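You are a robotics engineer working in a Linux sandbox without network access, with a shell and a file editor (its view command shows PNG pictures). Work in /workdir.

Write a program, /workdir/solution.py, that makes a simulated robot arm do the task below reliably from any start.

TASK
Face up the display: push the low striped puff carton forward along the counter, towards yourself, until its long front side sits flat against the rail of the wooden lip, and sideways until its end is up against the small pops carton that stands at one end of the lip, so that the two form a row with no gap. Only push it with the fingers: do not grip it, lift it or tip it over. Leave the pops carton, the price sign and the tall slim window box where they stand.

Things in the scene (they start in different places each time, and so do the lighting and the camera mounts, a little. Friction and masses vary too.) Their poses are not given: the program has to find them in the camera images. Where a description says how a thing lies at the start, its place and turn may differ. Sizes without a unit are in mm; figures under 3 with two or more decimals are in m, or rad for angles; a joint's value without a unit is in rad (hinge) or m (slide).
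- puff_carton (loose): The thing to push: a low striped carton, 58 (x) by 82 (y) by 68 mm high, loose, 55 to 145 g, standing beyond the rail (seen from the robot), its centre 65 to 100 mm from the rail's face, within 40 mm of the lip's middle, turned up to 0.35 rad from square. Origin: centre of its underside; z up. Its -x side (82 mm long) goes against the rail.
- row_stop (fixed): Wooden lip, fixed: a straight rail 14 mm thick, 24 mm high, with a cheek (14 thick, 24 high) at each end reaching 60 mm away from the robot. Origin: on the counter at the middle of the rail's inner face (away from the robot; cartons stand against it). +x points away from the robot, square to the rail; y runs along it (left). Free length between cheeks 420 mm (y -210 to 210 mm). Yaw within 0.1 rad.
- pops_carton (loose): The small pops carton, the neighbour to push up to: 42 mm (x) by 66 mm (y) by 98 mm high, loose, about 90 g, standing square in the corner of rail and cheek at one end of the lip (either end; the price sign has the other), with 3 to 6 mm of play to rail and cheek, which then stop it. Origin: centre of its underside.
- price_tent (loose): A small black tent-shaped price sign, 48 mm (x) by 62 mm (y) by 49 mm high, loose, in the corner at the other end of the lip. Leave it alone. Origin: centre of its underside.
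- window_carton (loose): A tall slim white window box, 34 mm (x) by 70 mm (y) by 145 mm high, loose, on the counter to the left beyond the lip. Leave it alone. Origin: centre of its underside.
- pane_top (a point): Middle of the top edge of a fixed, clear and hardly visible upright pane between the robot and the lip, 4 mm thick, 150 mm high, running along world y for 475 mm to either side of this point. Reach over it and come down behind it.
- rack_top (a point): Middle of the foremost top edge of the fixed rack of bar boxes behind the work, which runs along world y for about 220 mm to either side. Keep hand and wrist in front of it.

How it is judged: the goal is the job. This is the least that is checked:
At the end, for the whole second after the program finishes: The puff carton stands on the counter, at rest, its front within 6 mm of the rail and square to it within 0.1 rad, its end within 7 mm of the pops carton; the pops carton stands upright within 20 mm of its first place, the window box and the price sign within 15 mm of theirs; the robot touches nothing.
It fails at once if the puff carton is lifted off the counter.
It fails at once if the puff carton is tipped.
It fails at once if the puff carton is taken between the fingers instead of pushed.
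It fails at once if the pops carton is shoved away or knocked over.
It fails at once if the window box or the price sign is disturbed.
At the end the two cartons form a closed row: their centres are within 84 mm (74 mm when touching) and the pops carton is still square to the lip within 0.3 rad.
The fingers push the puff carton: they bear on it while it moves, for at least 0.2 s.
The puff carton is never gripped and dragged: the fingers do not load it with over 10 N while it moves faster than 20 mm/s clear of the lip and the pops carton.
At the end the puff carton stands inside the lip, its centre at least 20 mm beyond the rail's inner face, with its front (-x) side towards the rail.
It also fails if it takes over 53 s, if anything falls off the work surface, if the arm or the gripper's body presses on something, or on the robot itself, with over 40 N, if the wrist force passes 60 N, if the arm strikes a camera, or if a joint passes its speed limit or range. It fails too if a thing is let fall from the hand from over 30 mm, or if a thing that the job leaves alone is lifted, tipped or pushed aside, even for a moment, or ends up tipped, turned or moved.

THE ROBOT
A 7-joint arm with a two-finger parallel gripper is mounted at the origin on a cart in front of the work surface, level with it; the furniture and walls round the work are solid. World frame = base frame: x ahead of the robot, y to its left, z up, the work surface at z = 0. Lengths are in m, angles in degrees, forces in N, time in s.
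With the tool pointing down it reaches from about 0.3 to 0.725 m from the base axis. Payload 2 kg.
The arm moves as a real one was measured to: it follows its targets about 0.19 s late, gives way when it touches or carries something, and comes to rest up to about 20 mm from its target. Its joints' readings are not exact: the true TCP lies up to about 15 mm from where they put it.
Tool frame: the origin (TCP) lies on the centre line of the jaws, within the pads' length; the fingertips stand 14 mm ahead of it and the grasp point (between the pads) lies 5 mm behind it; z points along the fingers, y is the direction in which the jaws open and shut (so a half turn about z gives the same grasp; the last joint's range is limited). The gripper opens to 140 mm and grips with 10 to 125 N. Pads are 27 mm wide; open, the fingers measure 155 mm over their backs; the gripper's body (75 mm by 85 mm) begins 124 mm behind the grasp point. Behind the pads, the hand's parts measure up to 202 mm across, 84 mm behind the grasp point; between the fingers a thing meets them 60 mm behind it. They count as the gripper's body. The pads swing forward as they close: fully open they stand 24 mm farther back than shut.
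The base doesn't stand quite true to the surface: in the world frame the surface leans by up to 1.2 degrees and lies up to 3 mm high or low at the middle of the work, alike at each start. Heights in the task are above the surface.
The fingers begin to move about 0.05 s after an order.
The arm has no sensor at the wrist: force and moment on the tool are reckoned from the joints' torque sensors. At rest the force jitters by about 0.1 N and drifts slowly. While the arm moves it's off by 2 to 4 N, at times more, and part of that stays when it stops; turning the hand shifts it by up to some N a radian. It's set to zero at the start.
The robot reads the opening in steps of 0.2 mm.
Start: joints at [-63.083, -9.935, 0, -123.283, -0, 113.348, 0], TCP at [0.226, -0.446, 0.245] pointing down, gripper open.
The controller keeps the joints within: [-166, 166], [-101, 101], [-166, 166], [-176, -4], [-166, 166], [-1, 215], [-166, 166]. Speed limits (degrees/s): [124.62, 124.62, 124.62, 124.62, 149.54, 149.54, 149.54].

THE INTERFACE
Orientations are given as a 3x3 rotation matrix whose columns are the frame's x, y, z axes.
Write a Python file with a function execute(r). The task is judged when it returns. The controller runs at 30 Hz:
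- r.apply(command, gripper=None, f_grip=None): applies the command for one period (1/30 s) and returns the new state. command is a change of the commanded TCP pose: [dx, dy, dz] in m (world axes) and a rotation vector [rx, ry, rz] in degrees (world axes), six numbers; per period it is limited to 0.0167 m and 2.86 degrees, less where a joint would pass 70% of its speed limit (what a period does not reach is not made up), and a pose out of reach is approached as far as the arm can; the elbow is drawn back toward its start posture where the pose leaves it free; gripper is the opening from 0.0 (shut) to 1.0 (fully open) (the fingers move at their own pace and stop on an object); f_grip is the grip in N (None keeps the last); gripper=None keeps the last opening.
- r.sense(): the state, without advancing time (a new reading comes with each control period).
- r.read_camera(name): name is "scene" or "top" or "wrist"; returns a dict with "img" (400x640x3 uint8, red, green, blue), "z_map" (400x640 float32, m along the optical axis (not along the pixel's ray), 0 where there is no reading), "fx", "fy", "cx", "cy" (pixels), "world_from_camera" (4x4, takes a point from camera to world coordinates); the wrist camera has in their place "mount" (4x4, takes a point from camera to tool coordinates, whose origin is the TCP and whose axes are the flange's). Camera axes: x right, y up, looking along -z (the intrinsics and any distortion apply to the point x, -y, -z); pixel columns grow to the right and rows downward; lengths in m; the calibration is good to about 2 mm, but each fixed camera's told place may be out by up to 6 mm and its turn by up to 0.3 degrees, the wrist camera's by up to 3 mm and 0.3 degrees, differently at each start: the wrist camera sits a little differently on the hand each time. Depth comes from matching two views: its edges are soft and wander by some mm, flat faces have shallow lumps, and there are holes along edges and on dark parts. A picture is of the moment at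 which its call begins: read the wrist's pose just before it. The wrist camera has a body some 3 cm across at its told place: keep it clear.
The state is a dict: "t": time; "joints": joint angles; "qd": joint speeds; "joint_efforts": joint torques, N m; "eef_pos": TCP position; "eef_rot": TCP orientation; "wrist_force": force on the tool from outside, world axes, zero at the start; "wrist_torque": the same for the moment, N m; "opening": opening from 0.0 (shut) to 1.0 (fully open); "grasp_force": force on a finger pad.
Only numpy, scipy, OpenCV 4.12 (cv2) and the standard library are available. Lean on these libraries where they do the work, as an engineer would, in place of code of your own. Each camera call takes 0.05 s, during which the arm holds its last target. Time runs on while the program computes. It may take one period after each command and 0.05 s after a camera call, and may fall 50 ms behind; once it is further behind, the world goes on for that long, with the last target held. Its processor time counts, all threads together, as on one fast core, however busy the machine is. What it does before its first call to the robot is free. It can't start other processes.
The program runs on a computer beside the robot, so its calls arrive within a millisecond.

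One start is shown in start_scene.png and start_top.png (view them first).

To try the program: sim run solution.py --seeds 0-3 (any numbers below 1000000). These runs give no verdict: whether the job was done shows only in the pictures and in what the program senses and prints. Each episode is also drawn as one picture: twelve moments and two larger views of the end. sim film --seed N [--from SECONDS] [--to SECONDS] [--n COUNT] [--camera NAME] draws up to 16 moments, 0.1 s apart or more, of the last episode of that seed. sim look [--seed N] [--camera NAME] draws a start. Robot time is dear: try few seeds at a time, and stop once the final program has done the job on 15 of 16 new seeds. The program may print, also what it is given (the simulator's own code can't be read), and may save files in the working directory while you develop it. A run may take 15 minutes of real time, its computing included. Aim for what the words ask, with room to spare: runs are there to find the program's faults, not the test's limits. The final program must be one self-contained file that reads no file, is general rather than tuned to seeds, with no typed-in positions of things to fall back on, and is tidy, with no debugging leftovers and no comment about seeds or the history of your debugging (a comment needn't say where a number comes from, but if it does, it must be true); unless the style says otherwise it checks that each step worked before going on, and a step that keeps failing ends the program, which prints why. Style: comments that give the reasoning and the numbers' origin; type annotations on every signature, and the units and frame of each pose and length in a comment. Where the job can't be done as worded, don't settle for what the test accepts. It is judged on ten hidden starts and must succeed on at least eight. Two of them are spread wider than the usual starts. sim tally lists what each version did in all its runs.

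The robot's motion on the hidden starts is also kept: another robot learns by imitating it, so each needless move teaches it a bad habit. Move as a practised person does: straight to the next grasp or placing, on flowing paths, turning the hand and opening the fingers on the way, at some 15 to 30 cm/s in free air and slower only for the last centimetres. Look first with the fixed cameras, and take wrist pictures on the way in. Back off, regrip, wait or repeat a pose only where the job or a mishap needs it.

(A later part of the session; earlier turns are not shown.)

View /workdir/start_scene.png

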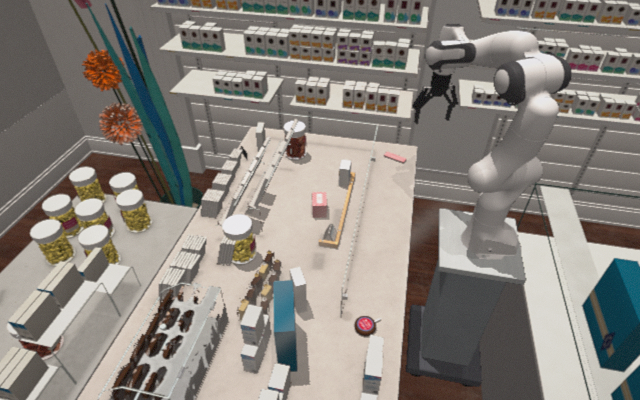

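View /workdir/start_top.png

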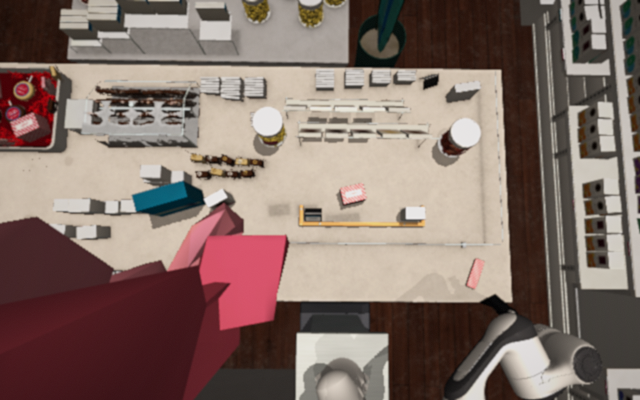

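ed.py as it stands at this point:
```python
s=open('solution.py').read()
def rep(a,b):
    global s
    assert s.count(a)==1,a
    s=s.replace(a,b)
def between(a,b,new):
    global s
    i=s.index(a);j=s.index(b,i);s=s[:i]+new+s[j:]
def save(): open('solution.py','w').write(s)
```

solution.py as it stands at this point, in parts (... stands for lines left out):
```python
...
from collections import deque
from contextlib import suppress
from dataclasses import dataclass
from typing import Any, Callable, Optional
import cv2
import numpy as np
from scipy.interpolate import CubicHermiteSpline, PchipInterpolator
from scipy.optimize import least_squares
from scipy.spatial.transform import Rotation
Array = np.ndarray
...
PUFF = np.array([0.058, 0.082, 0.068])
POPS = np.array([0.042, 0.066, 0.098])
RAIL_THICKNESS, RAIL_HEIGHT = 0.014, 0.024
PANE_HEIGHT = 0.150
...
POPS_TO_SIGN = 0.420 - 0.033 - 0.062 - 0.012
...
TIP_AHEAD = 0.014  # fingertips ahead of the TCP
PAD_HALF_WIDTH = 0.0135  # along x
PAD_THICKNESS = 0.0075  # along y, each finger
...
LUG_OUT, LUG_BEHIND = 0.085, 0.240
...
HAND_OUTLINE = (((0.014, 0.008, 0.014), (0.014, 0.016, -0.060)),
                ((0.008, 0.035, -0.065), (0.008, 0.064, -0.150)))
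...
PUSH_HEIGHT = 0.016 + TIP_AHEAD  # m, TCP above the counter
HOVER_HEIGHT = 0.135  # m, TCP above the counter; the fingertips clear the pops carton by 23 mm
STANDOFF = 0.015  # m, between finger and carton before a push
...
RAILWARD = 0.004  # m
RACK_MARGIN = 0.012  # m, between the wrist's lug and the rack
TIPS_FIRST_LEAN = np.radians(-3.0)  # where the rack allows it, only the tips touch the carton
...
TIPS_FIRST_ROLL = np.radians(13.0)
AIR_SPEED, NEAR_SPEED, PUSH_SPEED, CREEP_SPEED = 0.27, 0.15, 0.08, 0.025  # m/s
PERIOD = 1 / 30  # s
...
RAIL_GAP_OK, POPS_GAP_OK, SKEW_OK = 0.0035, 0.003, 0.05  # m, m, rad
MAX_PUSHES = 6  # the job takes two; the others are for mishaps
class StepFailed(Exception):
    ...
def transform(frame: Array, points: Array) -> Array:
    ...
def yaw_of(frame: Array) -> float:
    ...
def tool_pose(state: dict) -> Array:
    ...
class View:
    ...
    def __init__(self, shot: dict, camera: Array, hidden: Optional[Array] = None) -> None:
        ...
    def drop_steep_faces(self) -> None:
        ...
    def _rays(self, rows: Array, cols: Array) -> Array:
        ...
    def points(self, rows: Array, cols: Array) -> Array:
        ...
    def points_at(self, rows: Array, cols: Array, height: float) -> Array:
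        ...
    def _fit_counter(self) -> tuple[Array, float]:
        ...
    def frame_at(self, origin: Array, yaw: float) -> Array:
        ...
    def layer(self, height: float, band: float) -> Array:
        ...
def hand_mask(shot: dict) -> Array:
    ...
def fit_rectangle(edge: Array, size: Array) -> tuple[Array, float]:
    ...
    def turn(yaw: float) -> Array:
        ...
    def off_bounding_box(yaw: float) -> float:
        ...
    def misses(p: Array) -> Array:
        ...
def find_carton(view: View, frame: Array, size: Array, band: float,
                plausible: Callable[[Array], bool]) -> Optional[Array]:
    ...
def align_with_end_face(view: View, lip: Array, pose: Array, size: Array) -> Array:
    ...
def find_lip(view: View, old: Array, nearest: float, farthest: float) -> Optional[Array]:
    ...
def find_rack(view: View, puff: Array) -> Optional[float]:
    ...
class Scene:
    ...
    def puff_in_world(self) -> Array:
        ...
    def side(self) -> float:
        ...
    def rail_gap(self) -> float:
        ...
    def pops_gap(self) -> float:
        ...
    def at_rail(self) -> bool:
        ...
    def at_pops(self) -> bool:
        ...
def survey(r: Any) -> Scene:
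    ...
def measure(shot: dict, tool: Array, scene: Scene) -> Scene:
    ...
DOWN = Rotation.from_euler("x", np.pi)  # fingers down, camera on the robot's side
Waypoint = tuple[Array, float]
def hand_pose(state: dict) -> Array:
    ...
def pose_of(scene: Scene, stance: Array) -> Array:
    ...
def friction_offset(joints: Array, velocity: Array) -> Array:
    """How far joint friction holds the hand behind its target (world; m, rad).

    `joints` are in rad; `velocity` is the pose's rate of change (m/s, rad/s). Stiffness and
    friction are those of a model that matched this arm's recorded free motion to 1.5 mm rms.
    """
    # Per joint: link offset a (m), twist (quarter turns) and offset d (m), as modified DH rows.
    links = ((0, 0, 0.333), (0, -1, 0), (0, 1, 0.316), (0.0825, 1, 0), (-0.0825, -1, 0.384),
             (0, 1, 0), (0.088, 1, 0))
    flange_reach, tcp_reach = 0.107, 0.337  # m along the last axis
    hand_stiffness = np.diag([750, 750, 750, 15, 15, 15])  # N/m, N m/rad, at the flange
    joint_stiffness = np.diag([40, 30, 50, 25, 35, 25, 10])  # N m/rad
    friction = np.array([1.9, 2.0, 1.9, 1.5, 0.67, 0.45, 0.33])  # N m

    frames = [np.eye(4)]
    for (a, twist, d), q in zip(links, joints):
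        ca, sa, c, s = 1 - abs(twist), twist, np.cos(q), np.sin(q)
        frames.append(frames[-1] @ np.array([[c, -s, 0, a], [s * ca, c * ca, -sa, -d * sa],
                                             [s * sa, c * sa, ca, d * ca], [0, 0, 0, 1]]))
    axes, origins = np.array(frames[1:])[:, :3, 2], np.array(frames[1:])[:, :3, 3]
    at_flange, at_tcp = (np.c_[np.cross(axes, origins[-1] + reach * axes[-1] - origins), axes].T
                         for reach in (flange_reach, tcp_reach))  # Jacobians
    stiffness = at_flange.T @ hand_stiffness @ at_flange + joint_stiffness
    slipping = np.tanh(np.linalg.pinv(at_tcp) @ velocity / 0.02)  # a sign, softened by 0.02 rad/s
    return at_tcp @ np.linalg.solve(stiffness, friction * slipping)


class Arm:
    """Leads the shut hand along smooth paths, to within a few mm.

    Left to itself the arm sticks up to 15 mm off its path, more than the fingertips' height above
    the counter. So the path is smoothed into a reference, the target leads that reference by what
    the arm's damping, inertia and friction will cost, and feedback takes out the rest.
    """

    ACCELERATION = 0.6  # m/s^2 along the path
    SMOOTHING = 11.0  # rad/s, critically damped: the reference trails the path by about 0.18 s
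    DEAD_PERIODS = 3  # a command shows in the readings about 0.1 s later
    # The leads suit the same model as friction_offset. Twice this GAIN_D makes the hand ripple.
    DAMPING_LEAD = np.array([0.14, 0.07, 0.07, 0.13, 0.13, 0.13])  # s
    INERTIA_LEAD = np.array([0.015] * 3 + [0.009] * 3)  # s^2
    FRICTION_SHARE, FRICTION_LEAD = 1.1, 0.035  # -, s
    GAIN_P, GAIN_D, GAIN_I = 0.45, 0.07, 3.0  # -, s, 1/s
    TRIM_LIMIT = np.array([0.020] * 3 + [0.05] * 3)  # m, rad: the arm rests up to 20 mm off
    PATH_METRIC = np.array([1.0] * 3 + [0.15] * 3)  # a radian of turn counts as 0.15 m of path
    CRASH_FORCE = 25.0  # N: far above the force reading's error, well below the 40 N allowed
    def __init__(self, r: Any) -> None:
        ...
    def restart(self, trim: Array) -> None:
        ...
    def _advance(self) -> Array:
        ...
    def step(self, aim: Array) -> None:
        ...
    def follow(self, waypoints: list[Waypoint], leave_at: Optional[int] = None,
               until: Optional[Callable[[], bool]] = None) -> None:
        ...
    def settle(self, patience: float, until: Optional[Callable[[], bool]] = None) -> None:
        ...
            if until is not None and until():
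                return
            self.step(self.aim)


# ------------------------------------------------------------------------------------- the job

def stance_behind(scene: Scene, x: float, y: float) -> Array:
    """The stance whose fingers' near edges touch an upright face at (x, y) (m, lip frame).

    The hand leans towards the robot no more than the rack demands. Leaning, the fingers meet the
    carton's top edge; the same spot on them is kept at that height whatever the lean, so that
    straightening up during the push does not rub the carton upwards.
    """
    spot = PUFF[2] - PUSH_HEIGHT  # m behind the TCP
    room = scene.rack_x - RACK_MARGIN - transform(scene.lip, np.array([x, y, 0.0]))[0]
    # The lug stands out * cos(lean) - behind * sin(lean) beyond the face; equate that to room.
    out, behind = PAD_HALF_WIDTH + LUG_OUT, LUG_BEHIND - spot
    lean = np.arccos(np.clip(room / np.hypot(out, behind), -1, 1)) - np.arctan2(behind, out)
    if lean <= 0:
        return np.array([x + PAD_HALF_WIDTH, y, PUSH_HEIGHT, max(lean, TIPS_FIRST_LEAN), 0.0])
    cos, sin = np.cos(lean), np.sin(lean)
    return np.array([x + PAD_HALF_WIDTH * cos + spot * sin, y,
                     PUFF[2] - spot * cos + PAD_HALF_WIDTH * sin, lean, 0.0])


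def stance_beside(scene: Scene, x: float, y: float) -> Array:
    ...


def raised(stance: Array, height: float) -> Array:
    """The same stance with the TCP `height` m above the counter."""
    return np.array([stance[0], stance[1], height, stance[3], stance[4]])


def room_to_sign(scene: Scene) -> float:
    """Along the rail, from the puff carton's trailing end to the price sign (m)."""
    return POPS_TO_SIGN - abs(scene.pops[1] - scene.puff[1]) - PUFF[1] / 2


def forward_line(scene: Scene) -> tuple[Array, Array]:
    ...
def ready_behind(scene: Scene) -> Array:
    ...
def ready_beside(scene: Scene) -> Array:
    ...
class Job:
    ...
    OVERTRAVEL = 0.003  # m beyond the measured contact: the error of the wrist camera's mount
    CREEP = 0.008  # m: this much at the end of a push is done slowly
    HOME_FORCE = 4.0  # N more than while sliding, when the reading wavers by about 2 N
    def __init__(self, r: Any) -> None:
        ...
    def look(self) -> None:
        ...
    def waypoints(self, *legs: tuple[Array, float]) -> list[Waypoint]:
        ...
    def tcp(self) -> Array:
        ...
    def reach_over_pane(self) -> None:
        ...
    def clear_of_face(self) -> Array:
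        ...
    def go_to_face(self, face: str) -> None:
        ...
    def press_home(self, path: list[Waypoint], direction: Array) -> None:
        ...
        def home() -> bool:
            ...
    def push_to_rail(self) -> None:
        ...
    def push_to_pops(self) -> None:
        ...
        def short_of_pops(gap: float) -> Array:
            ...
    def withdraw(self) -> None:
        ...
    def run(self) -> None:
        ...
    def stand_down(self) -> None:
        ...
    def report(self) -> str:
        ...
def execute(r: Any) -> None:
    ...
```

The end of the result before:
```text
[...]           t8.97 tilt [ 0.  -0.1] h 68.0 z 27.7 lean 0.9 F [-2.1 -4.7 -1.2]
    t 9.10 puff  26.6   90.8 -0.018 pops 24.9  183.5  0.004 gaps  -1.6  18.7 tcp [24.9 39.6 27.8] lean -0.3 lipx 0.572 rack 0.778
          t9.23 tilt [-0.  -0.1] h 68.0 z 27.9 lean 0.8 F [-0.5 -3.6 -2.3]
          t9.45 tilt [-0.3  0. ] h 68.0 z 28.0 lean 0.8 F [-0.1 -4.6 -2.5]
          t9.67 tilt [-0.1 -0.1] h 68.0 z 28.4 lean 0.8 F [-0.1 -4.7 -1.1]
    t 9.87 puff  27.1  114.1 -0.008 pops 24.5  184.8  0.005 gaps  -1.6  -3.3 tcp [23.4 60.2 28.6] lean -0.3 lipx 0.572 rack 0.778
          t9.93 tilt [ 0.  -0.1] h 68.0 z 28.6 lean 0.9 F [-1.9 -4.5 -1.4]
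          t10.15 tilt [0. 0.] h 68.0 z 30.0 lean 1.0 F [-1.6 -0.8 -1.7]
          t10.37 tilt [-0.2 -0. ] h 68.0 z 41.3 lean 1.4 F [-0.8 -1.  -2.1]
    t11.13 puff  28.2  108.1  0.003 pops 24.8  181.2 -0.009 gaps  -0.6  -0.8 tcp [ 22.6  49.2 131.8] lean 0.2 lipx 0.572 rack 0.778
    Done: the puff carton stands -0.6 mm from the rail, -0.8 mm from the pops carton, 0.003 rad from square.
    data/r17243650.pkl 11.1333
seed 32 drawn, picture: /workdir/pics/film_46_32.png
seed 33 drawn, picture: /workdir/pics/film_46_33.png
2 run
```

```bash
cd /workdir; python3 - <<'E'
from ed import *
between("def stance_behind","def room_to_sign",'''def rack_lean(scene: Scene, x: float, y: float) -> float:
    """The least lean (rad) that keeps the wrist's lug in front of the rack.

    (x, y) (m, lip frame) is where the fingers' near edges are, level with the carton's top.
    """
    room = scene.rack_x - RACK_MARGIN - transform(scene.lip, np.array([x, y, 0.0]))[0]
    # The lug stands out * cos(lean) - behind * sin(lean) beyond that point; equate this to room.
    out, behind = PAD_HALF_WIDTH + LUG_OUT, LUG_BEHIND - (PUFF[2] - PUSH_HEIGHT)
    return float(np.arccos(np.clip(room / np.hypot(out, behind), -1, 1)) - np.arctan2(behind, out))


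def stance_behind(scene: Scene, x: float, y: float) -> Array:
    """The stance whose fingers' near edges touch the carton's back at (x, y) (m, lip frame).

    The hand leans towards the robot no more than the rack demands. Leaning, the fingers meet the
    carton's top edge; the same spot on them is kept at that height whatever the lean, so that
    straightening up during the push does not rub the carton upwards.
    """
    lean = rack_lean(scene, x, y)
    if lean <= 0:
        return np.array([x + PAD_HALF_WIDTH, y, PUSH_HEIGHT, max(lean, TIPS_FIRST_LEAN), 0.0])
    spot = PUFF[2] - PUSH_HEIGHT  # m behind the TCP
    cos, sin = np.cos(lean), np.sin(lean)
    return np.array([x + PAD_HALF_WIDTH * cos + spot * sin, y,
                     PUFF[2] - spot * cos + PAD_HALF_WIDTH * sin, lean, 0.0])


def stance_beside(scene: Scene, x: float, y: float) -> Array:
    """The stance whose fingertips touch the carton's trailing end at (x, y) (m, lip frame)."""
    lead = TIP_AHEAD * np.sin(TIPS_FIRST_ROLL) + PAD_THICKNESS * np.cos(TIPS_FIRST_ROLL)
    lean = max(0.0, rack_lean(scene, x - PAD_HALF_WIDTH, y))
    side = scene.side()
    return np.array([x, y - side * lead, PUSH_HEIGHT, lean, side * TIPS_FIRST_ROLL])


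def raised(stance: Array, height: float) -> Array:
    """The stance lifted until the TCP is `height` m above the counter.

    A leaning hand rises at most of its own slant: straight up, its body would meet the
    overhanging rack, and at the full slant the fingers would skim the carton's edge.
    """
    x, y, z, lean, roll = stance
    return np.array([x - 0.7 * np.tan(max(lean, 0.0)) * (height - z), y, height, lean, roll])


''')
save()
E
cat solution.py hook.py > dev.py; sim run dev.py --seeds 30,20; python3 clr.py 2; awk 'length>100' solution.py; sed -n '/^class Job/,$p' solution.py
```

```text
seed 30: ran (12.5 s)
  peaks (forces smoothed over 0.04 s; joint_speed as a share of its limit): {'wrist_N': 2.01, 'joint_speed': 0.62}
  printed:
    t 2.97 puff  90.9  -13.3 -0.272 pops 25.8 -217.1  0.007 gaps  72.9 129.8 tcp [ 68.5 -23.2 180.9] lean 8.7 lipx 0.630 rack 0.780
    t 4.02 puff  92.2   -4.1 -0.266 pops 25.7 -208.4  0.007 gaps  73.9 130.2 tcp [159.6 -11.7  57.6] lean 24.6 lipx 0.630 rack 0.780
    t 6.20 puff  28.2   -8.4  0.005 pops 25.8 -211.7  0.007 gaps  -0.6 129.3 tcp [73.  -0.7 32.2] lean 4.6 lipx 0.631 rack 0.780
    t 7.38 puff  28.3   -7.8  0.006 pops 25.7 -210.9  0.007 gaps  -0.4 129.0 tcp [51.2 60.7 29.2] lean 3.5 lipx 0.632 rack 0.780
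    t 9.20 puff  27.6 -113.9  0.008 pops 24.7 -211.6 -0.000 gaps  -1.1  23.7 tcp [ 27.2 -62.4  31.9] lean 0.0 lipx 0.630 rack 0.780
    t10.08 puff  27.7 -142.1  0.007 pops 25.0 -213.6 -0.007 gaps  -1.0  -2.5 tcp [ 26.5 -87.3  32.4] lean 0.0 lipx 0.630 rack 0.780
    t11.20 puff  28.1 -143.7 -0.016 pops 25.1 -217.6  0.000 gaps  -0.2  -0.1 tcp [ 25.4 -77.1 130.5] lean 0.1 lipx 0.630 rack 0.780
    Done: the puff carton stands -0.2 mm from the rail, -0.1 mm from the pops carton, -0.016 rad from square.
    data/r17321177.pkl 11.2
seed 20: ran (10.37 s)
  peaks (forces smoothed over 0.04 s; joint_speed as a share of its limit): {'wrist_N': 2.56, 'joint_speed': 0.47}
  printed:
    t 2.43 puff  77.5  -10.0  0.342 pops 25.2 -149.0 -0.006 gaps  62.2  64.9 tcp [ 64.3 -15.8 190.9] lean -1.2 lipx 0.510 rack 0.780
    t 3.42 puff  78.0   -5.4  0.341 pops 25.8 -144.7  0.001 gaps  62.7  65.3 tcp [137.1 -12.1  53.2] lean -3.1 lipx 0.513 rack 0.780
    t 5.00 puff  28.2   -5.1 -0.010 pops 25.1 -142.6 -0.001 gaps  -0.4  63.5 tcp [ 71.7 -15.1  30.8] lean -2.8 lipx 0.511 rack 0.780
    t 6.18 puff  28.0   -2.3 -0.002 pops 25.1 -139.8 -0.001 gaps  -0.9  63.5 tcp [52.6 59.8 25.5] lean -1.6 lipx 0.514 rack 0.780
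    t 7.17 puff  27.1  -40.5  0.010 pops 24.4 -139.3  0.000 gaps  -1.5  24.8 tcp [26.6  9.7 30.2] lean -0.1 lipx 0.513 rack 0.780
    t 7.95 puff  27.1  -68.2  0.007 pops 24.5 -139.5 -0.003 gaps  -1.6  -2.7 tcp [ 25.1 -14.8  31.4] lean -0.1 lipx 0.512 rack 0.780
    t 9.07 puff  27.5  -69.8  0.005 pops 24.6 -143.7  0.004 gaps  -1.3  -0.1 tcp [ 23.4  -3.9 129.9] lean 0.2 lipx 0.513 rack 0.780
    Done: the puff carton stands -1.3 mm from the rail, -0.1 mm from the pops carton, 0.005 rad from square.
    data/r17315868.pkl 9.0667
seed 20 drawn, picture: /workdir/pics/film_48_20.png
seed 30 drawn, picture: /workdir/pics/film_48_30.png
2 run
data/r17315868.pkl desc 8 corner 6 sign 72 counter 9 rail 10 rack 40@3.5 pane 31 puffx 0.591 looks 7
data/r17321177.pkl desc 14 corner 11 sign 22 counter 11 rail 12 rack 17@4.4 pane 57 puffx 0.722 looks 7
class Job:
    """The sequence of looks and pushes."""

    OVERTRAVEL = 0.003  # m beyond the measured contact: the error of the wrist camera's mount
    CREEP = 0.008  # m: this much at the end of a push is done slowly
    HOME_FORCE = 4.0  # N more than while sliding, when the reading wavers by about 2 N

    def __init__(self, r: Any) -> None:
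        self.r = r
        self.scene = survey(r)
        self.arm = Arm(r)
        self.at_face: Optional[str] = None  # "back" or "end" while the hand is down by the carton

    def look(self) -> None:
        """Update the scene from a wrist picture, with one more try if that shows too little."""
        for last_try in (False, True):
            tool = tool_pose(self.r.sense())
            try:
                self.scene = measure(self.r.read_camera("wrist"), tool, self.scene)
                return
            except StepFailed:
                if last_try:
                    raise
                self.arm.settle(0.2)

    def waypoints(self, *legs: tuple[Array, float]) -> list[Waypoint]:
        """Waypoints from pairs of stance and speed (m/s)."""
        return [(pose_of(self.scene, stance), speed) for stance, speed in legs]

    def tcp(self) -> Array:
        """Where the TCP is (m, lip frame)."""
        return transform(np.linalg.inv(self.scene.lip), self.arm.state["eef_pos"])

    def reach_over_pane(self) -> None:
        """Swing from the start to above the carton, and look while passing over it."""
        # The pane stands before the rail, so over 79 mm before the carton's centre. Up to 60 mm
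        # before that centre the fingertips stay 45 mm above its top. The hand is by then nearly
        # in line and still upright, so that the camera takes in the whole lip.
        start_y = self.tcp()[1]
        crest = np.array([-0.060, 0.07 * start_y, PANE_HEIGHT + TIP_AHEAD + 0.045, 0.0, 0.0])
        ready = ready_behind(self.scene)
        self.arm.follow(self.waypoints((crest, AIR_SPEED), (raised(ready, HOVER_HEIGHT), AIR_SPEED),
                                       (ready, NEAR_SPEED)),
                        leave_at=1, until=lambda: self.tcp()[0] > -0.015)
        try:
            self.look()
        except StepFailed:  # try the wider view from higher up, at rest right over the carton
            self.arm.follow(self.waypoints((raised(np.zeros(5), crest[2] + 0.03), AIR_SPEED)))
            self.arm.settle(0.4)
            self.look()

    def clear_of_face(self) -> Array:
        """The stance one standoff back from the face that the fingers are at."""
        x, y, _ = self.tcp()
        if self.at_face == "back":
            return stance_behind(self.scene, x - PAD_HALF_WIDTH + STANDOFF, y)
        return np.append(x, ready_beside(self.scene)[1:])

    def go_to_face(self, face: str) -> None:
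        """Bring the fingers up to the carton's "back" or "end", from above or round its corner."""
        ready = ready_behind(self.scene) if face == "back" else ready_beside(self.scene)
        if self.at_face is None:
            # In line 25 mm above the carton's top, as the hand will cut this corner a little.
            stances = [raised(ready, PUFF[2] + TIP_AHEAD + 0.025)]
        elif self.at_face == face:
            stances = [self.clear_of_face()]
        else:
            clear = self.clear_of_face()
            behind, beside = (ready, clear) if face == "back" else (clear, ready)
            corner = np.array([behind[0], beside[1], *behind[2:4], beside[4] / 2])
            stances = [(2 * clear + corner) / 3, corner]  # easing off the face while under way
        self.arm.follow(self.waypoints(*[(s, NEAR_SPEED) for s in stances + [ready]]))
        self.at_face = face
        self.look()

    def press_home(self, path: list[Waypoint], direction: Array) -> None:
        """Push along the path, in `direction` (world, unit), to its end or a firm stop close by."""
        arm = self.arm
        goal = path[-1][0][:3]
        trim, sliding = arm.trim, deque([arm.state["wrist_force"]], maxlen=8)

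        def home() -> bool:
            nonlocal trim
            to_go, force = (goal - arm.state["eef_pos"]) @ direction, arm.state["wrist_force"]
            if to_go > 3 * self.OVERTRAVEL:  # nothing can be in the way yet
                trim = arm.trim
                sliding.append(force)
                return False
            return to_go < 0.001 or (np.mean(sliding, axis=0) - force) @ direction > self.HOME_FORCE

        arm.follow(path, until=home)
        arm.settle(0.33, until=home)  # the hand trails the aim by 0.28 s
        arm.restart(trim)  # drops the pressure built up against the stop
        self.look()

    def push_to_rail(self) -> None:
        """Push the carton forward until its front lies flat against the rail."""
        self.go_to_face("back")
        contact, direction = forward_line(self.scene)
        yaw = self.scene.puff[2]
        # A skew carton ends by swinging square about the corner that meets the rail. The fingers
        # go half that way with its back, lest they wedge it; the rail lets it slide the rest.
        last_x = PUFF[0] - self.OVERTRAVEL
        travel = (last_x - contact[0]) / direction[0]
        swing = np.array([0.0, -0.5 * PUFF[0] * np.sin(yaw)])
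        legs = []
        for to_go in np.append(np.linspace(travel, self.CREEP, 4) if travel > 0.02 else [], 0.0):
            x, y = contact + (travel - to_go) * direction + swing * max(0.0, 1 - to_go / 0.025)
            legs.append((stance_behind(self.scene, x, y), PUSH_SPEED if to_go else CREEP_SPEED))
        self.press_home(self.waypoints(*legs), -self.scene.lip[:3, 0])

    def push_to_pops(self) -> None:
        """Push the carton along the rail until it touches the pops carton."""
        self.go_to_face("end")
        side = self.scene.side()

        def short_of_pops(gap: float) -> Array:
            """The stance that leaves `gap` m between the cartons."""
            tail = self.scene.pops[1] - side * (POPS[1] / 2 + PUFF[1] + gap)
            return stance_beside(self.scene, PUFF[0] / 2 - RAILWARD, tail)

        if self.scene.pops_gap() > 2 * self.CREEP:
            self.arm.follow(self.waypoints((short_of_pops(self.CREEP), PUSH_SPEED),
                                           (short_of_pops(0.0), CREEP_SPEED)), leave_at=0)
            self.look()  # from here both cartons are in one picture
        self.press_home(self.waypoints((short_of_pops(-self.OVERTRAVEL), CREEP_SPEED)),
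                        side * self.scene.lip[:3, 1])

    def withdraw(self) -> None:
        """Ease off the carton and rise clear of everything."""
        clear = self.clear_of_face()
        self.arm.follow(self.waypoints((raised(clear, clear[2] + 0.008), NEAR_SPEED),
                                       (raised(clear, HOVER_HEIGHT), AIR_SPEED)))
        self.arm.settle(0.5, until=lambda: self.tcp()[2] > HOVER_HEIGHT - 0.005)
        self.at_face = None

    def run(self) -> None:
        """Push until a picture taken with the hand withdrawn shows the closed row."""
        self.reach_over_pane()
        pushes = 0
        while True:
            if self.scene.at_rail() and self.scene.at_pops():
                if self.at_face is None:
                    return
                self.withdraw()
                self.look()
                continue
            if pushes == MAX_PUSHES:
                raise StepFailed(f"the row is still open after {pushes} pushes")
            if self.scene.at_rail():
                self.push_to_pops()
            else:
                self.push_to_rail()
            pushes += 1

    def stand_down(self) -> None:
        """After a failure, stop pressing and take the hand out of the display if it will come."""
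        self.arm.restart(np.zeros(6))
        self.arm.settle(0.3)
        if self.at_face is not None:
            with suppress(StepFailed):
                self.withdraw()

    def report(self) -> str:
        """The row as last seen."""
        return (f"{1000 * self.scene.rail_gap():.1f} mm from the rail, "
                f"{1000 * self.scene.pops_gap():.1f} mm from the pops carton, "
                f"{self.scene.puff[2]:.3f} rad from square")


def execute(r: Any) -> None:
    """Do the job on robot `r`, or stop and print why not."""
    cv2.setNumThreads(1)  # all threads' time counts against the control period
    job = None
    try:
        job = Job(r)
        job.run()
        print(f"Done: the puff carton stands {job.report()}.")
    except StepFailed as failure:
        print(f"Stopped: {failure}.")
        if job is not None:
            job.stand_down()
```

```bash
cd /workdir; python3 - <<'E'
from ed import *
rep("[0.15] * 3)  # a radian of turn counts as 0.15 m of path","[0.22] * 3)  # a radian of turn counts as 0.22 m of path")
rep("rises at most of its own slant: straight up,","rises along 70% of its own slant: straight up,")
rep("""        # before that centre the fingertips stay 45 mm above its top. The hand is by then nearly
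        # in line and still upright, so that the camera takes in the whole lip.""","""        # before that centre the path keeps the fingertips 45 mm above the pane. The hand is by
        # then nearly in line and still upright, so that the camera takes in the whole lip.""")
save()
E
awk 'length>100' solution.py; sim run solution.py --seeds 1000-1007 | grep -v drawn;  sim run solution.py --seeds 1008-1015 | grep -v drawn; python3 - <<'E'
import cv2,glob,numpy as np
f=sorted(glob.glob('/workdir/pics/film_*_10[01]?.png'),key=lambda s:s[-8:]);print(len(f))
ims=[cv2.resize(cv2.imread(x)[675:,:600],(480,360)) for x in f]
while len(ims)%4: ims.append(ims[0]*0)
cv2.imwrite('/workdir/pics/a.png',np.vstack([np.hstack(ims[i:i+4]) for i in range(0,len(ims),4)]))
E
```

View /workdir/pics/a.png

```text
seed 1000: ran (11.57 s)
  peaks (forces smoothed over 0.04 s; joint_speed as a share of its limit): {'wrist_N': 3.68, 'joint_speed': 0.28}
  printed:
    Done: the puff carton stands 0.1 mm from the rail, -1.2 mm from the pops carton, 0.013 rad from square.
seed 1001: ran (11.2 s)
  peaks (forces smoothed over 0.04 s; joint_speed as a share of its limit): {'wrist_N': 2.44, 'joint_speed': 0.35}
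  printed:
    Done: the puff carton stands -1.0 mm from the rail, -0.7 mm from the pops carton, 0.008 rad from square.
seed 1002: ran (11.3 s)
  peaks (forces smoothed over 0.04 s; joint_speed as a share of its limit): {'wrist_N': 2.28, 'joint_speed': 0.5}
  printed:
    Done: the puff carton stands -0.9 mm from the rail, -0.8 mm from the pops carton, -0.009 rad from square.
seed 1003: ran (12.23 s)
  peaks (forces smoothed over 0.04 s; joint_speed as a share of its limit): {'wrist_N': 1.67, 'joint_speed': 0.38}
  printed:
    Done: the puff carton stands -0.5 mm from the rail, 0.1 mm from the pops carton, -0.006 rad from square.
seed 1004: ran (11.1 s)
  peaks (forces smoothed over 0.04 s; joint_speed as a share of its limit): {'wrist_N': 2.43, 'joint_speed': 0.35}
  printed:
    Done: the puff carton stands -0.6 mm from the rail, -1.2 mm from the pops carton, 0.010 rad from square.
seed 1005: ran (12.07 s)
  peaks (forces smoothed over 0.04 s; joint_speed as a share of its limit): {'wrist_N': 4.25, 'joint_speed': 0.34}
  printed:
    Done: the puff carton stands -0.9 mm from the rail, 0.0 mm from the pops carton, -0.004 rad from square.
seed 1006: ran (11.37 s)
  peaks (forces smoothed over 0.04 s; joint_speed as a share of its limit): {'wrist_N': 3.4, 'joint_speed': 0.49}
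  printed:
    Done: the puff carton stands -0.4 mm from the rail, -0.4 mm from the pops carton, 0.011 rad from square.
seed 1007: ran (11.27 s)
  peaks (forces smoothed over 0.04 s; joint_speed as a share of its limit): {'wrist_N': 4.44, 'joint_speed': 0.3}
  printed:
    Done: the puff carton stands -0.7 mm from the rail, -0.6 mm from the pops carton, -0.006 rad from square.
8 run
seed 1008: ran (12.57 s)
  peaks (forces smoothed over 0.04 s; joint_speed as a share of its limit): {'wrist_N': 4.19, 'joint_speed': 0.39}
  printed:
    Done: the puff carton stands -0.4 mm from the rail, -0.3 mm from the pops carton, 0.001 rad from square.
seed 1009: ran (12.67 s)
  peaks (forces smoothed over 0.04 s; joint_speed as a share of its limit): {'wrist_N': 1.66, 'joint_speed': 0.59}
  printed:
    Done: the puff carton stands -1.0 mm from the rail, -0.6 mm from the pops carton, 0.000 rad from square.
seed 1010: ran (12.4 s)
  peaks (forces smoothed over 0.04 s; joint_speed as a share of its limit): {'wrist_N': 2.8, 'joint_speed': 0.57}
  printed:
    Done: the puff carton stands -0.1 mm from the rail, -0.2 mm from the pops carton, 0.013 rad from square.
seed 1011: ran (11.1 s)
  peaks (forces smoothed over 0.04 s; joint_speed as a share of its limit): {'wrist_N': 2.2, 'joint_speed': 0.48}
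  printed:
    Done: the puff carton stands -0.6 mm from the rail, 0.3 mm from the pops carton, -0.014 rad from square.
seed 1012: ran (11.7 s)
  peaks (forces smoothed over 0.04 s; joint_speed as a share of its limit): {'wrist_N': 2.57, 'joint_speed': 0.36}
  printed:
    Done: the puff carton stands 0.1 mm from the rail, 1.0 mm from the pops carton, 0.010 rad from square.
seed 1013: ran (11.77 s)
  peaks (forces smoothed over 0.04 s; joint_speed as a share of its limit): {'wrist_N': 2.36, 'joint_speed': 0.4}
  printed:
    Done: the puff carton stands -0.3 mm from the rail, 0.5 mm from the pops carton, -0.004 rad from square.
seed 1014: ran (11.33 s)
  peaks (forces smoothed over 0.04 s; joint_speed as a share of its limit): {'wrist_N': 2.93, 'joint_speed': 0.3}
  printed:
    Done: the puff carton stands -0.5 mm from the rail, -0.7 mm from the pops carton, -0.006 rad from square.
seed 1015: ran (10.57 s)
  peaks (forces smoothed over 0.04 s; joint_speed as a share of its limit): {'wrist_N': 2.91, 'joint_speed': 0.47}
  printed:
    Done: the puff carton stands -0.0 mm from the rail, 0.1 mm from the pops carton, -0.014 rad from square.
8 run
16
```

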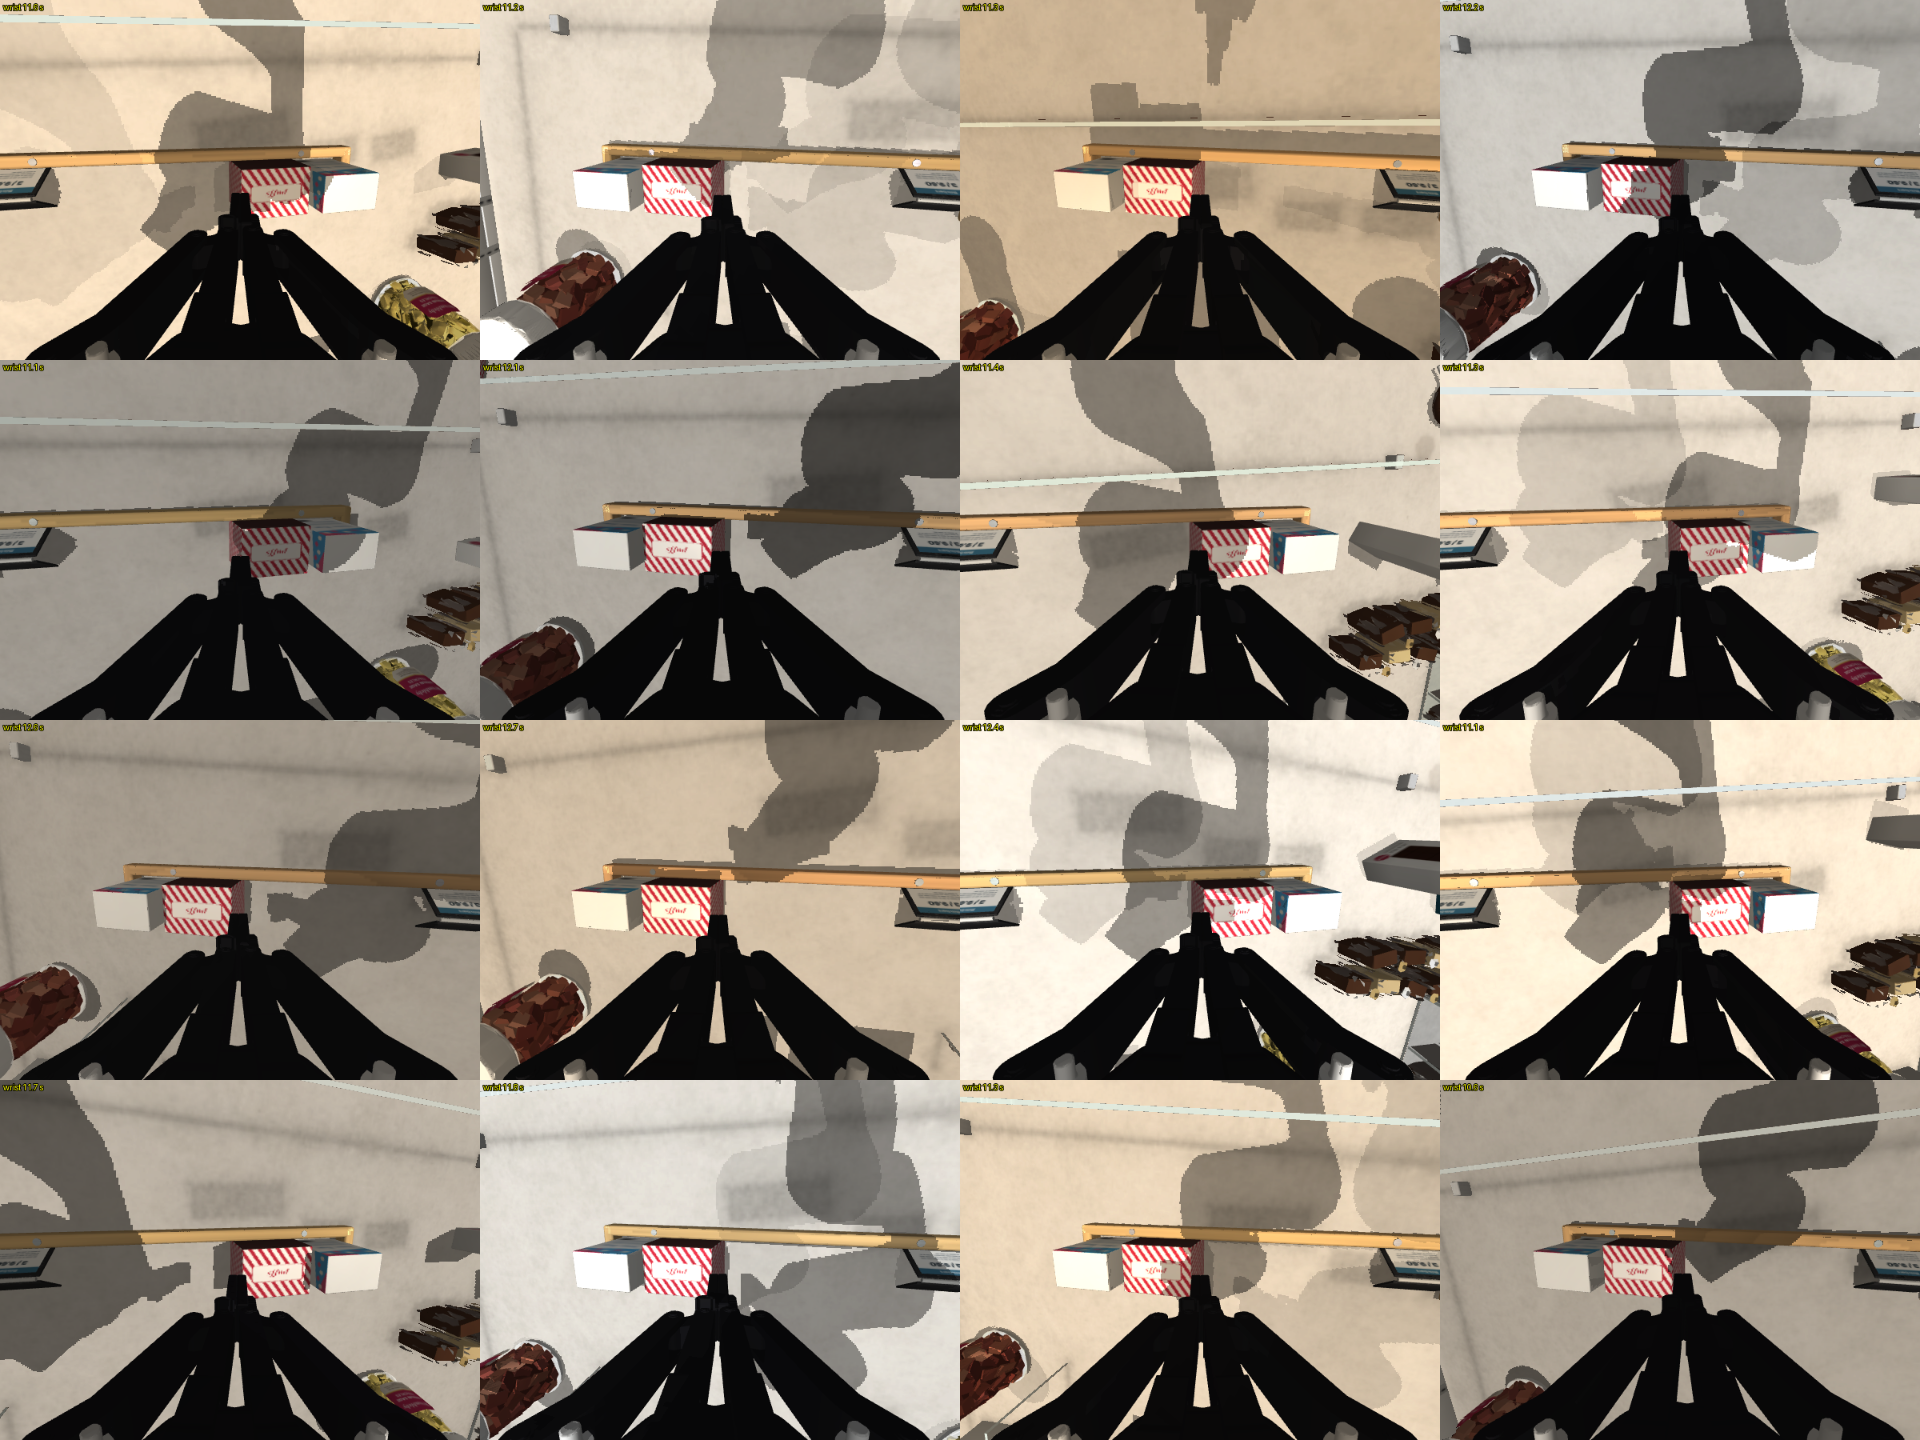

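```bash
cd /workdir; sim tally | tail -40; mkdir -p /tmp/scratch; mv data probe*.py dev*.py hook*.py v*.py t1.py t2.py sur*.py idn.py pl.py clr.py ed.py __pycache__ /tmp/scratch/; ls; grep -n "seed\|open(" solution.py; wc -l solution.py
```

```text
versions 1-1: 6 runs
version 2, probe2.py: 1 runs, on seeds 3; peak wrist force 1 N, highest fall 0 mm, largest shift of a thing to be left alone 0 mm
version 3, probe.py: 20 runs, on seeds 6-25; peak wrist force 0 N, highest fall 0 mm, largest shift of a thing to be left alone 0 mm
version 4, dev.py: 1 runs, on seeds 3; peak wrist force 5 N, highest fall 0 mm, largest shift of a thing to be left alone 0 mm
version 5, probe3.py: 1 runs, on seeds 4; peak wrist force 3 N, highest fall 0 mm, largest shift of a thing to be left alone 0 mm
version 6, dev.py: 1 runs, on seeds 3; peak wrist force 4 N, highest fall 0 mm, largest shift of a thing to be left alone 0 mm
version 7, dev2.py: 3 runs, on seeds 7,14,21; peak wrist force 2 N, highest fall 0 mm, largest shift of a thing to be left alone 1 mm
version 8, dev2.py: 3 runs, on seeds 14,21,23; peak wrist force 2 N, highest fall 0 mm, largest shift of a thing to be left alone 2 mm
version 9, dev.py: 6 runs, on seeds 4,9,12-13,20,25; peak wrist force 4 N, highest fall 0 mm, largest shift of a thing to be left alone 3 mm
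version 10, dev3.py: 2 runs, on seeds 30-31; peak wrist force 4 N, highest fall 0 mm, largest shift of a thing to be left alone 3 mm
version 11, dev2.py: 2 runs, on seeds 32-33; peak wrist force 4 N, highest fall 0 mm, largest shift of a thing to be left alone 2 mm
version 12, dev.py: 2 runs, on seeds 20,30; peak wrist force 3 N, highest fall 0 mm, largest shift of a thing to be left alone 2 mm
version 13, solution.py as it stands: 16 runs, on seeds 1000-1015; peak wrist force 4 N, highest fall 0 mm, largest shift of a thing to be left alone 3 mm
pics
solution.py
start_scene.png
start_top.png
802 solution.py
mv: cannot stat '__pycache__': No such file or directory
```

```bash
cd /workdir; grep -n "^def \|^class \|^    def " solution.py | awk -F'[ (:]+' '{print $3}' | sort | uniq -d; sed -n 1,70p solution.py; grep -n "^def \|^class " solution.py
```

```text
__init__
"""Face up the display: push the puff carton against the rail, then along it to the pops carton.

The fingers stay shut throughout, so the carton can never come between them. A fixed camera
finds the carton and the rack; the wrist camera then measures rail and cartons relative to the
hand, which cancels the error of the joint readings. Each push ends with a wrist picture that
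decides what is still to do.

Units: m, rad, N, s, unless a name or comment says otherwise.
Frames: "world" is the base frame as the joint readings give it. "lip" has its origin on the
counter at the rail's inner face, x away from the robot, y along the rail, z up from the counter.
A "stance" is the hand's pose in the lip frame: [x, y, z] of the TCP, then lean (positive: wrist
nearer the robot than the fingertips) and roll (positive: wrist to the right of the fingertips).
"""
from collections import deque
from contextlib import suppress
from dataclasses import dataclass
from typing import Any, Callable, Optional

import cv2
import numpy as np
from scipy.interpolate import CubicHermiteSpline, PchipInterpolator
from scipy.optimize import least_squares
from scipy.spatial.transform import Rotation

Array = np.ndarray

# Sizes from the task (m): x, y, height in each thing's own frame.
PUFF = np.array([0.058, 0.082, 0.068])
POPS = np.array([0.042, 0.066, 0.098])
RAIL_THICKNESS, RAIL_HEIGHT = 0.014, 0.024
PANE_HEIGHT = 0.150
# Pops carton's centre to the sign's near end (m): the lip's free 420 mm, less half the pops
# carton, the 62 mm sign and up to 6 mm of play at each cheek.
POPS_TO_SIGN = 0.420 - 0.033 - 0.062 - 0.012

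# The shut hand (m, tool frame). The first three follow from the task's figures.
TIP_AHEAD = 0.014  # fingertips ahead of the TCP
PAD_HALF_WIDTH = 0.0135  # along x
PAD_THICKNESS = 0.0075  # along y, each finger
# Measured with the depth cameras: a lug on the wrist stands out 80 mm along x (85 mm with the
# hand turned by the lip's 0.1 rad) from 240 mm behind the TCP, level with the rack's top edge.
LUG_OUT, LUG_BEHIND = 0.085, 0.240
# Measured likewise: cross-sections (half x, half y, z) that bound first the
# fingers and then their linkage.
HAND_OUTLINE = (((0.014, 0.008, 0.014), (0.014, 0.016, -0.060)),
                ((0.008, 0.035, -0.065), (0.008, 0.064, -0.150)))

# Fingertips 16 mm above the counter: clear of it, yet under the rail's 24 mm top, so that
# pressing the carton home cannot lever it over the rail.
PUSH_HEIGHT = 0.016 + TIP_AHEAD  # m, TCP above the counter
HOVER_HEIGHT = 0.135  # m, TCP above the counter; the fingertips clear the pops carton by 23 mm
STANDOFF = 0.015  # m, between finger and carton before a push
# In the sideways push the fingers pass from this far beyond the carton's middle to this far short
# of it. Their friction so draws it towards the rail all the way, never off it.
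RAILWARD = 0.004  # m
RACK_MARGIN = 0.012  # m, between the wrist's lug and the rack
TIPS_FIRST_LEAN = np.radians(-3.0)  # where the rack allows it, only the tips touch the carton
# The fingers' backs step out by 5 mm some 34 mm above the tips (measured), which is 8.4 degrees:
# rolled further than that, the tips touch first.
TIPS_FIRST_ROLL = np.radians(13.0)

AIR_SPEED, NEAR_SPEED, PUSH_SPEED, CREEP_SPEED = 0.27, 0.15, 0.08, 0.025  # m/s
PERIOD = 1 / 30  # s

# What counts as done: about half of what the task allows.
RAIL_GAP_OK, POPS_GAP_OK, SKEW_OK = 0.0035, 0.003, 0.05  # m, m, rad
MAX_PUSHES = 6  # the job takes two; the others are for mishaps


class StepFailed(Exception):
70:class StepFailed(Exception):
74:def transform(frame: Array, points: Array) -> Array:
79:def yaw_of(frame: Array) -> float:
84:def tool_pose(state: dict) -> Array:
93:class View:
176:def hand_mask(shot: dict) -> Array:
189:def fit_rectangle(edge: Array, size: Array) -> tuple[Array, float]:
214:def find_carton(view: View, frame: Array, size: Array, band: float,
242:def align_with_end_face(view: View, lip: Array, pose: Array, size: Array) -> Array:
262:def find_lip(view: View, old: Array, nearest: float, farthest: float) -> Optional[Array]:
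288:def find_rack(view: View, puff: Array) -> Optional[float]:
297:class Scene:
329:def survey(r: Any) -> Scene:
347:def measure(shot: dict, tool: Array, scene: Scene) -> Scene:
382:def hand_pose(state: dict) -> Array:
388:def pose_of(scene: Scene, stance: Array) -> Array:
395:def friction_offset(joints: Array, velocity: Array) -> Array:
422:class Arm:
536:def rack_lean(scene: Scene, x: float, y: float) -> float:
547:def stance_behind(scene: Scene, x: float, y: float) -> Array:
563:def stance_beside(scene: Scene, x: float, y: float) -> Array:
571:def raised(stance: Array, height: float) -> Array:
581:def room_to_sign(scene: Scene) -> float:
586:def forward_line(scene: Scene) -> tuple[Array, Array]:
604:def ready_behind(scene: Scene) -> Array:
610:def ready_beside(scene: Scene) -> Array:
621:class Job:
791:def execute(r: Any) -> None:
```

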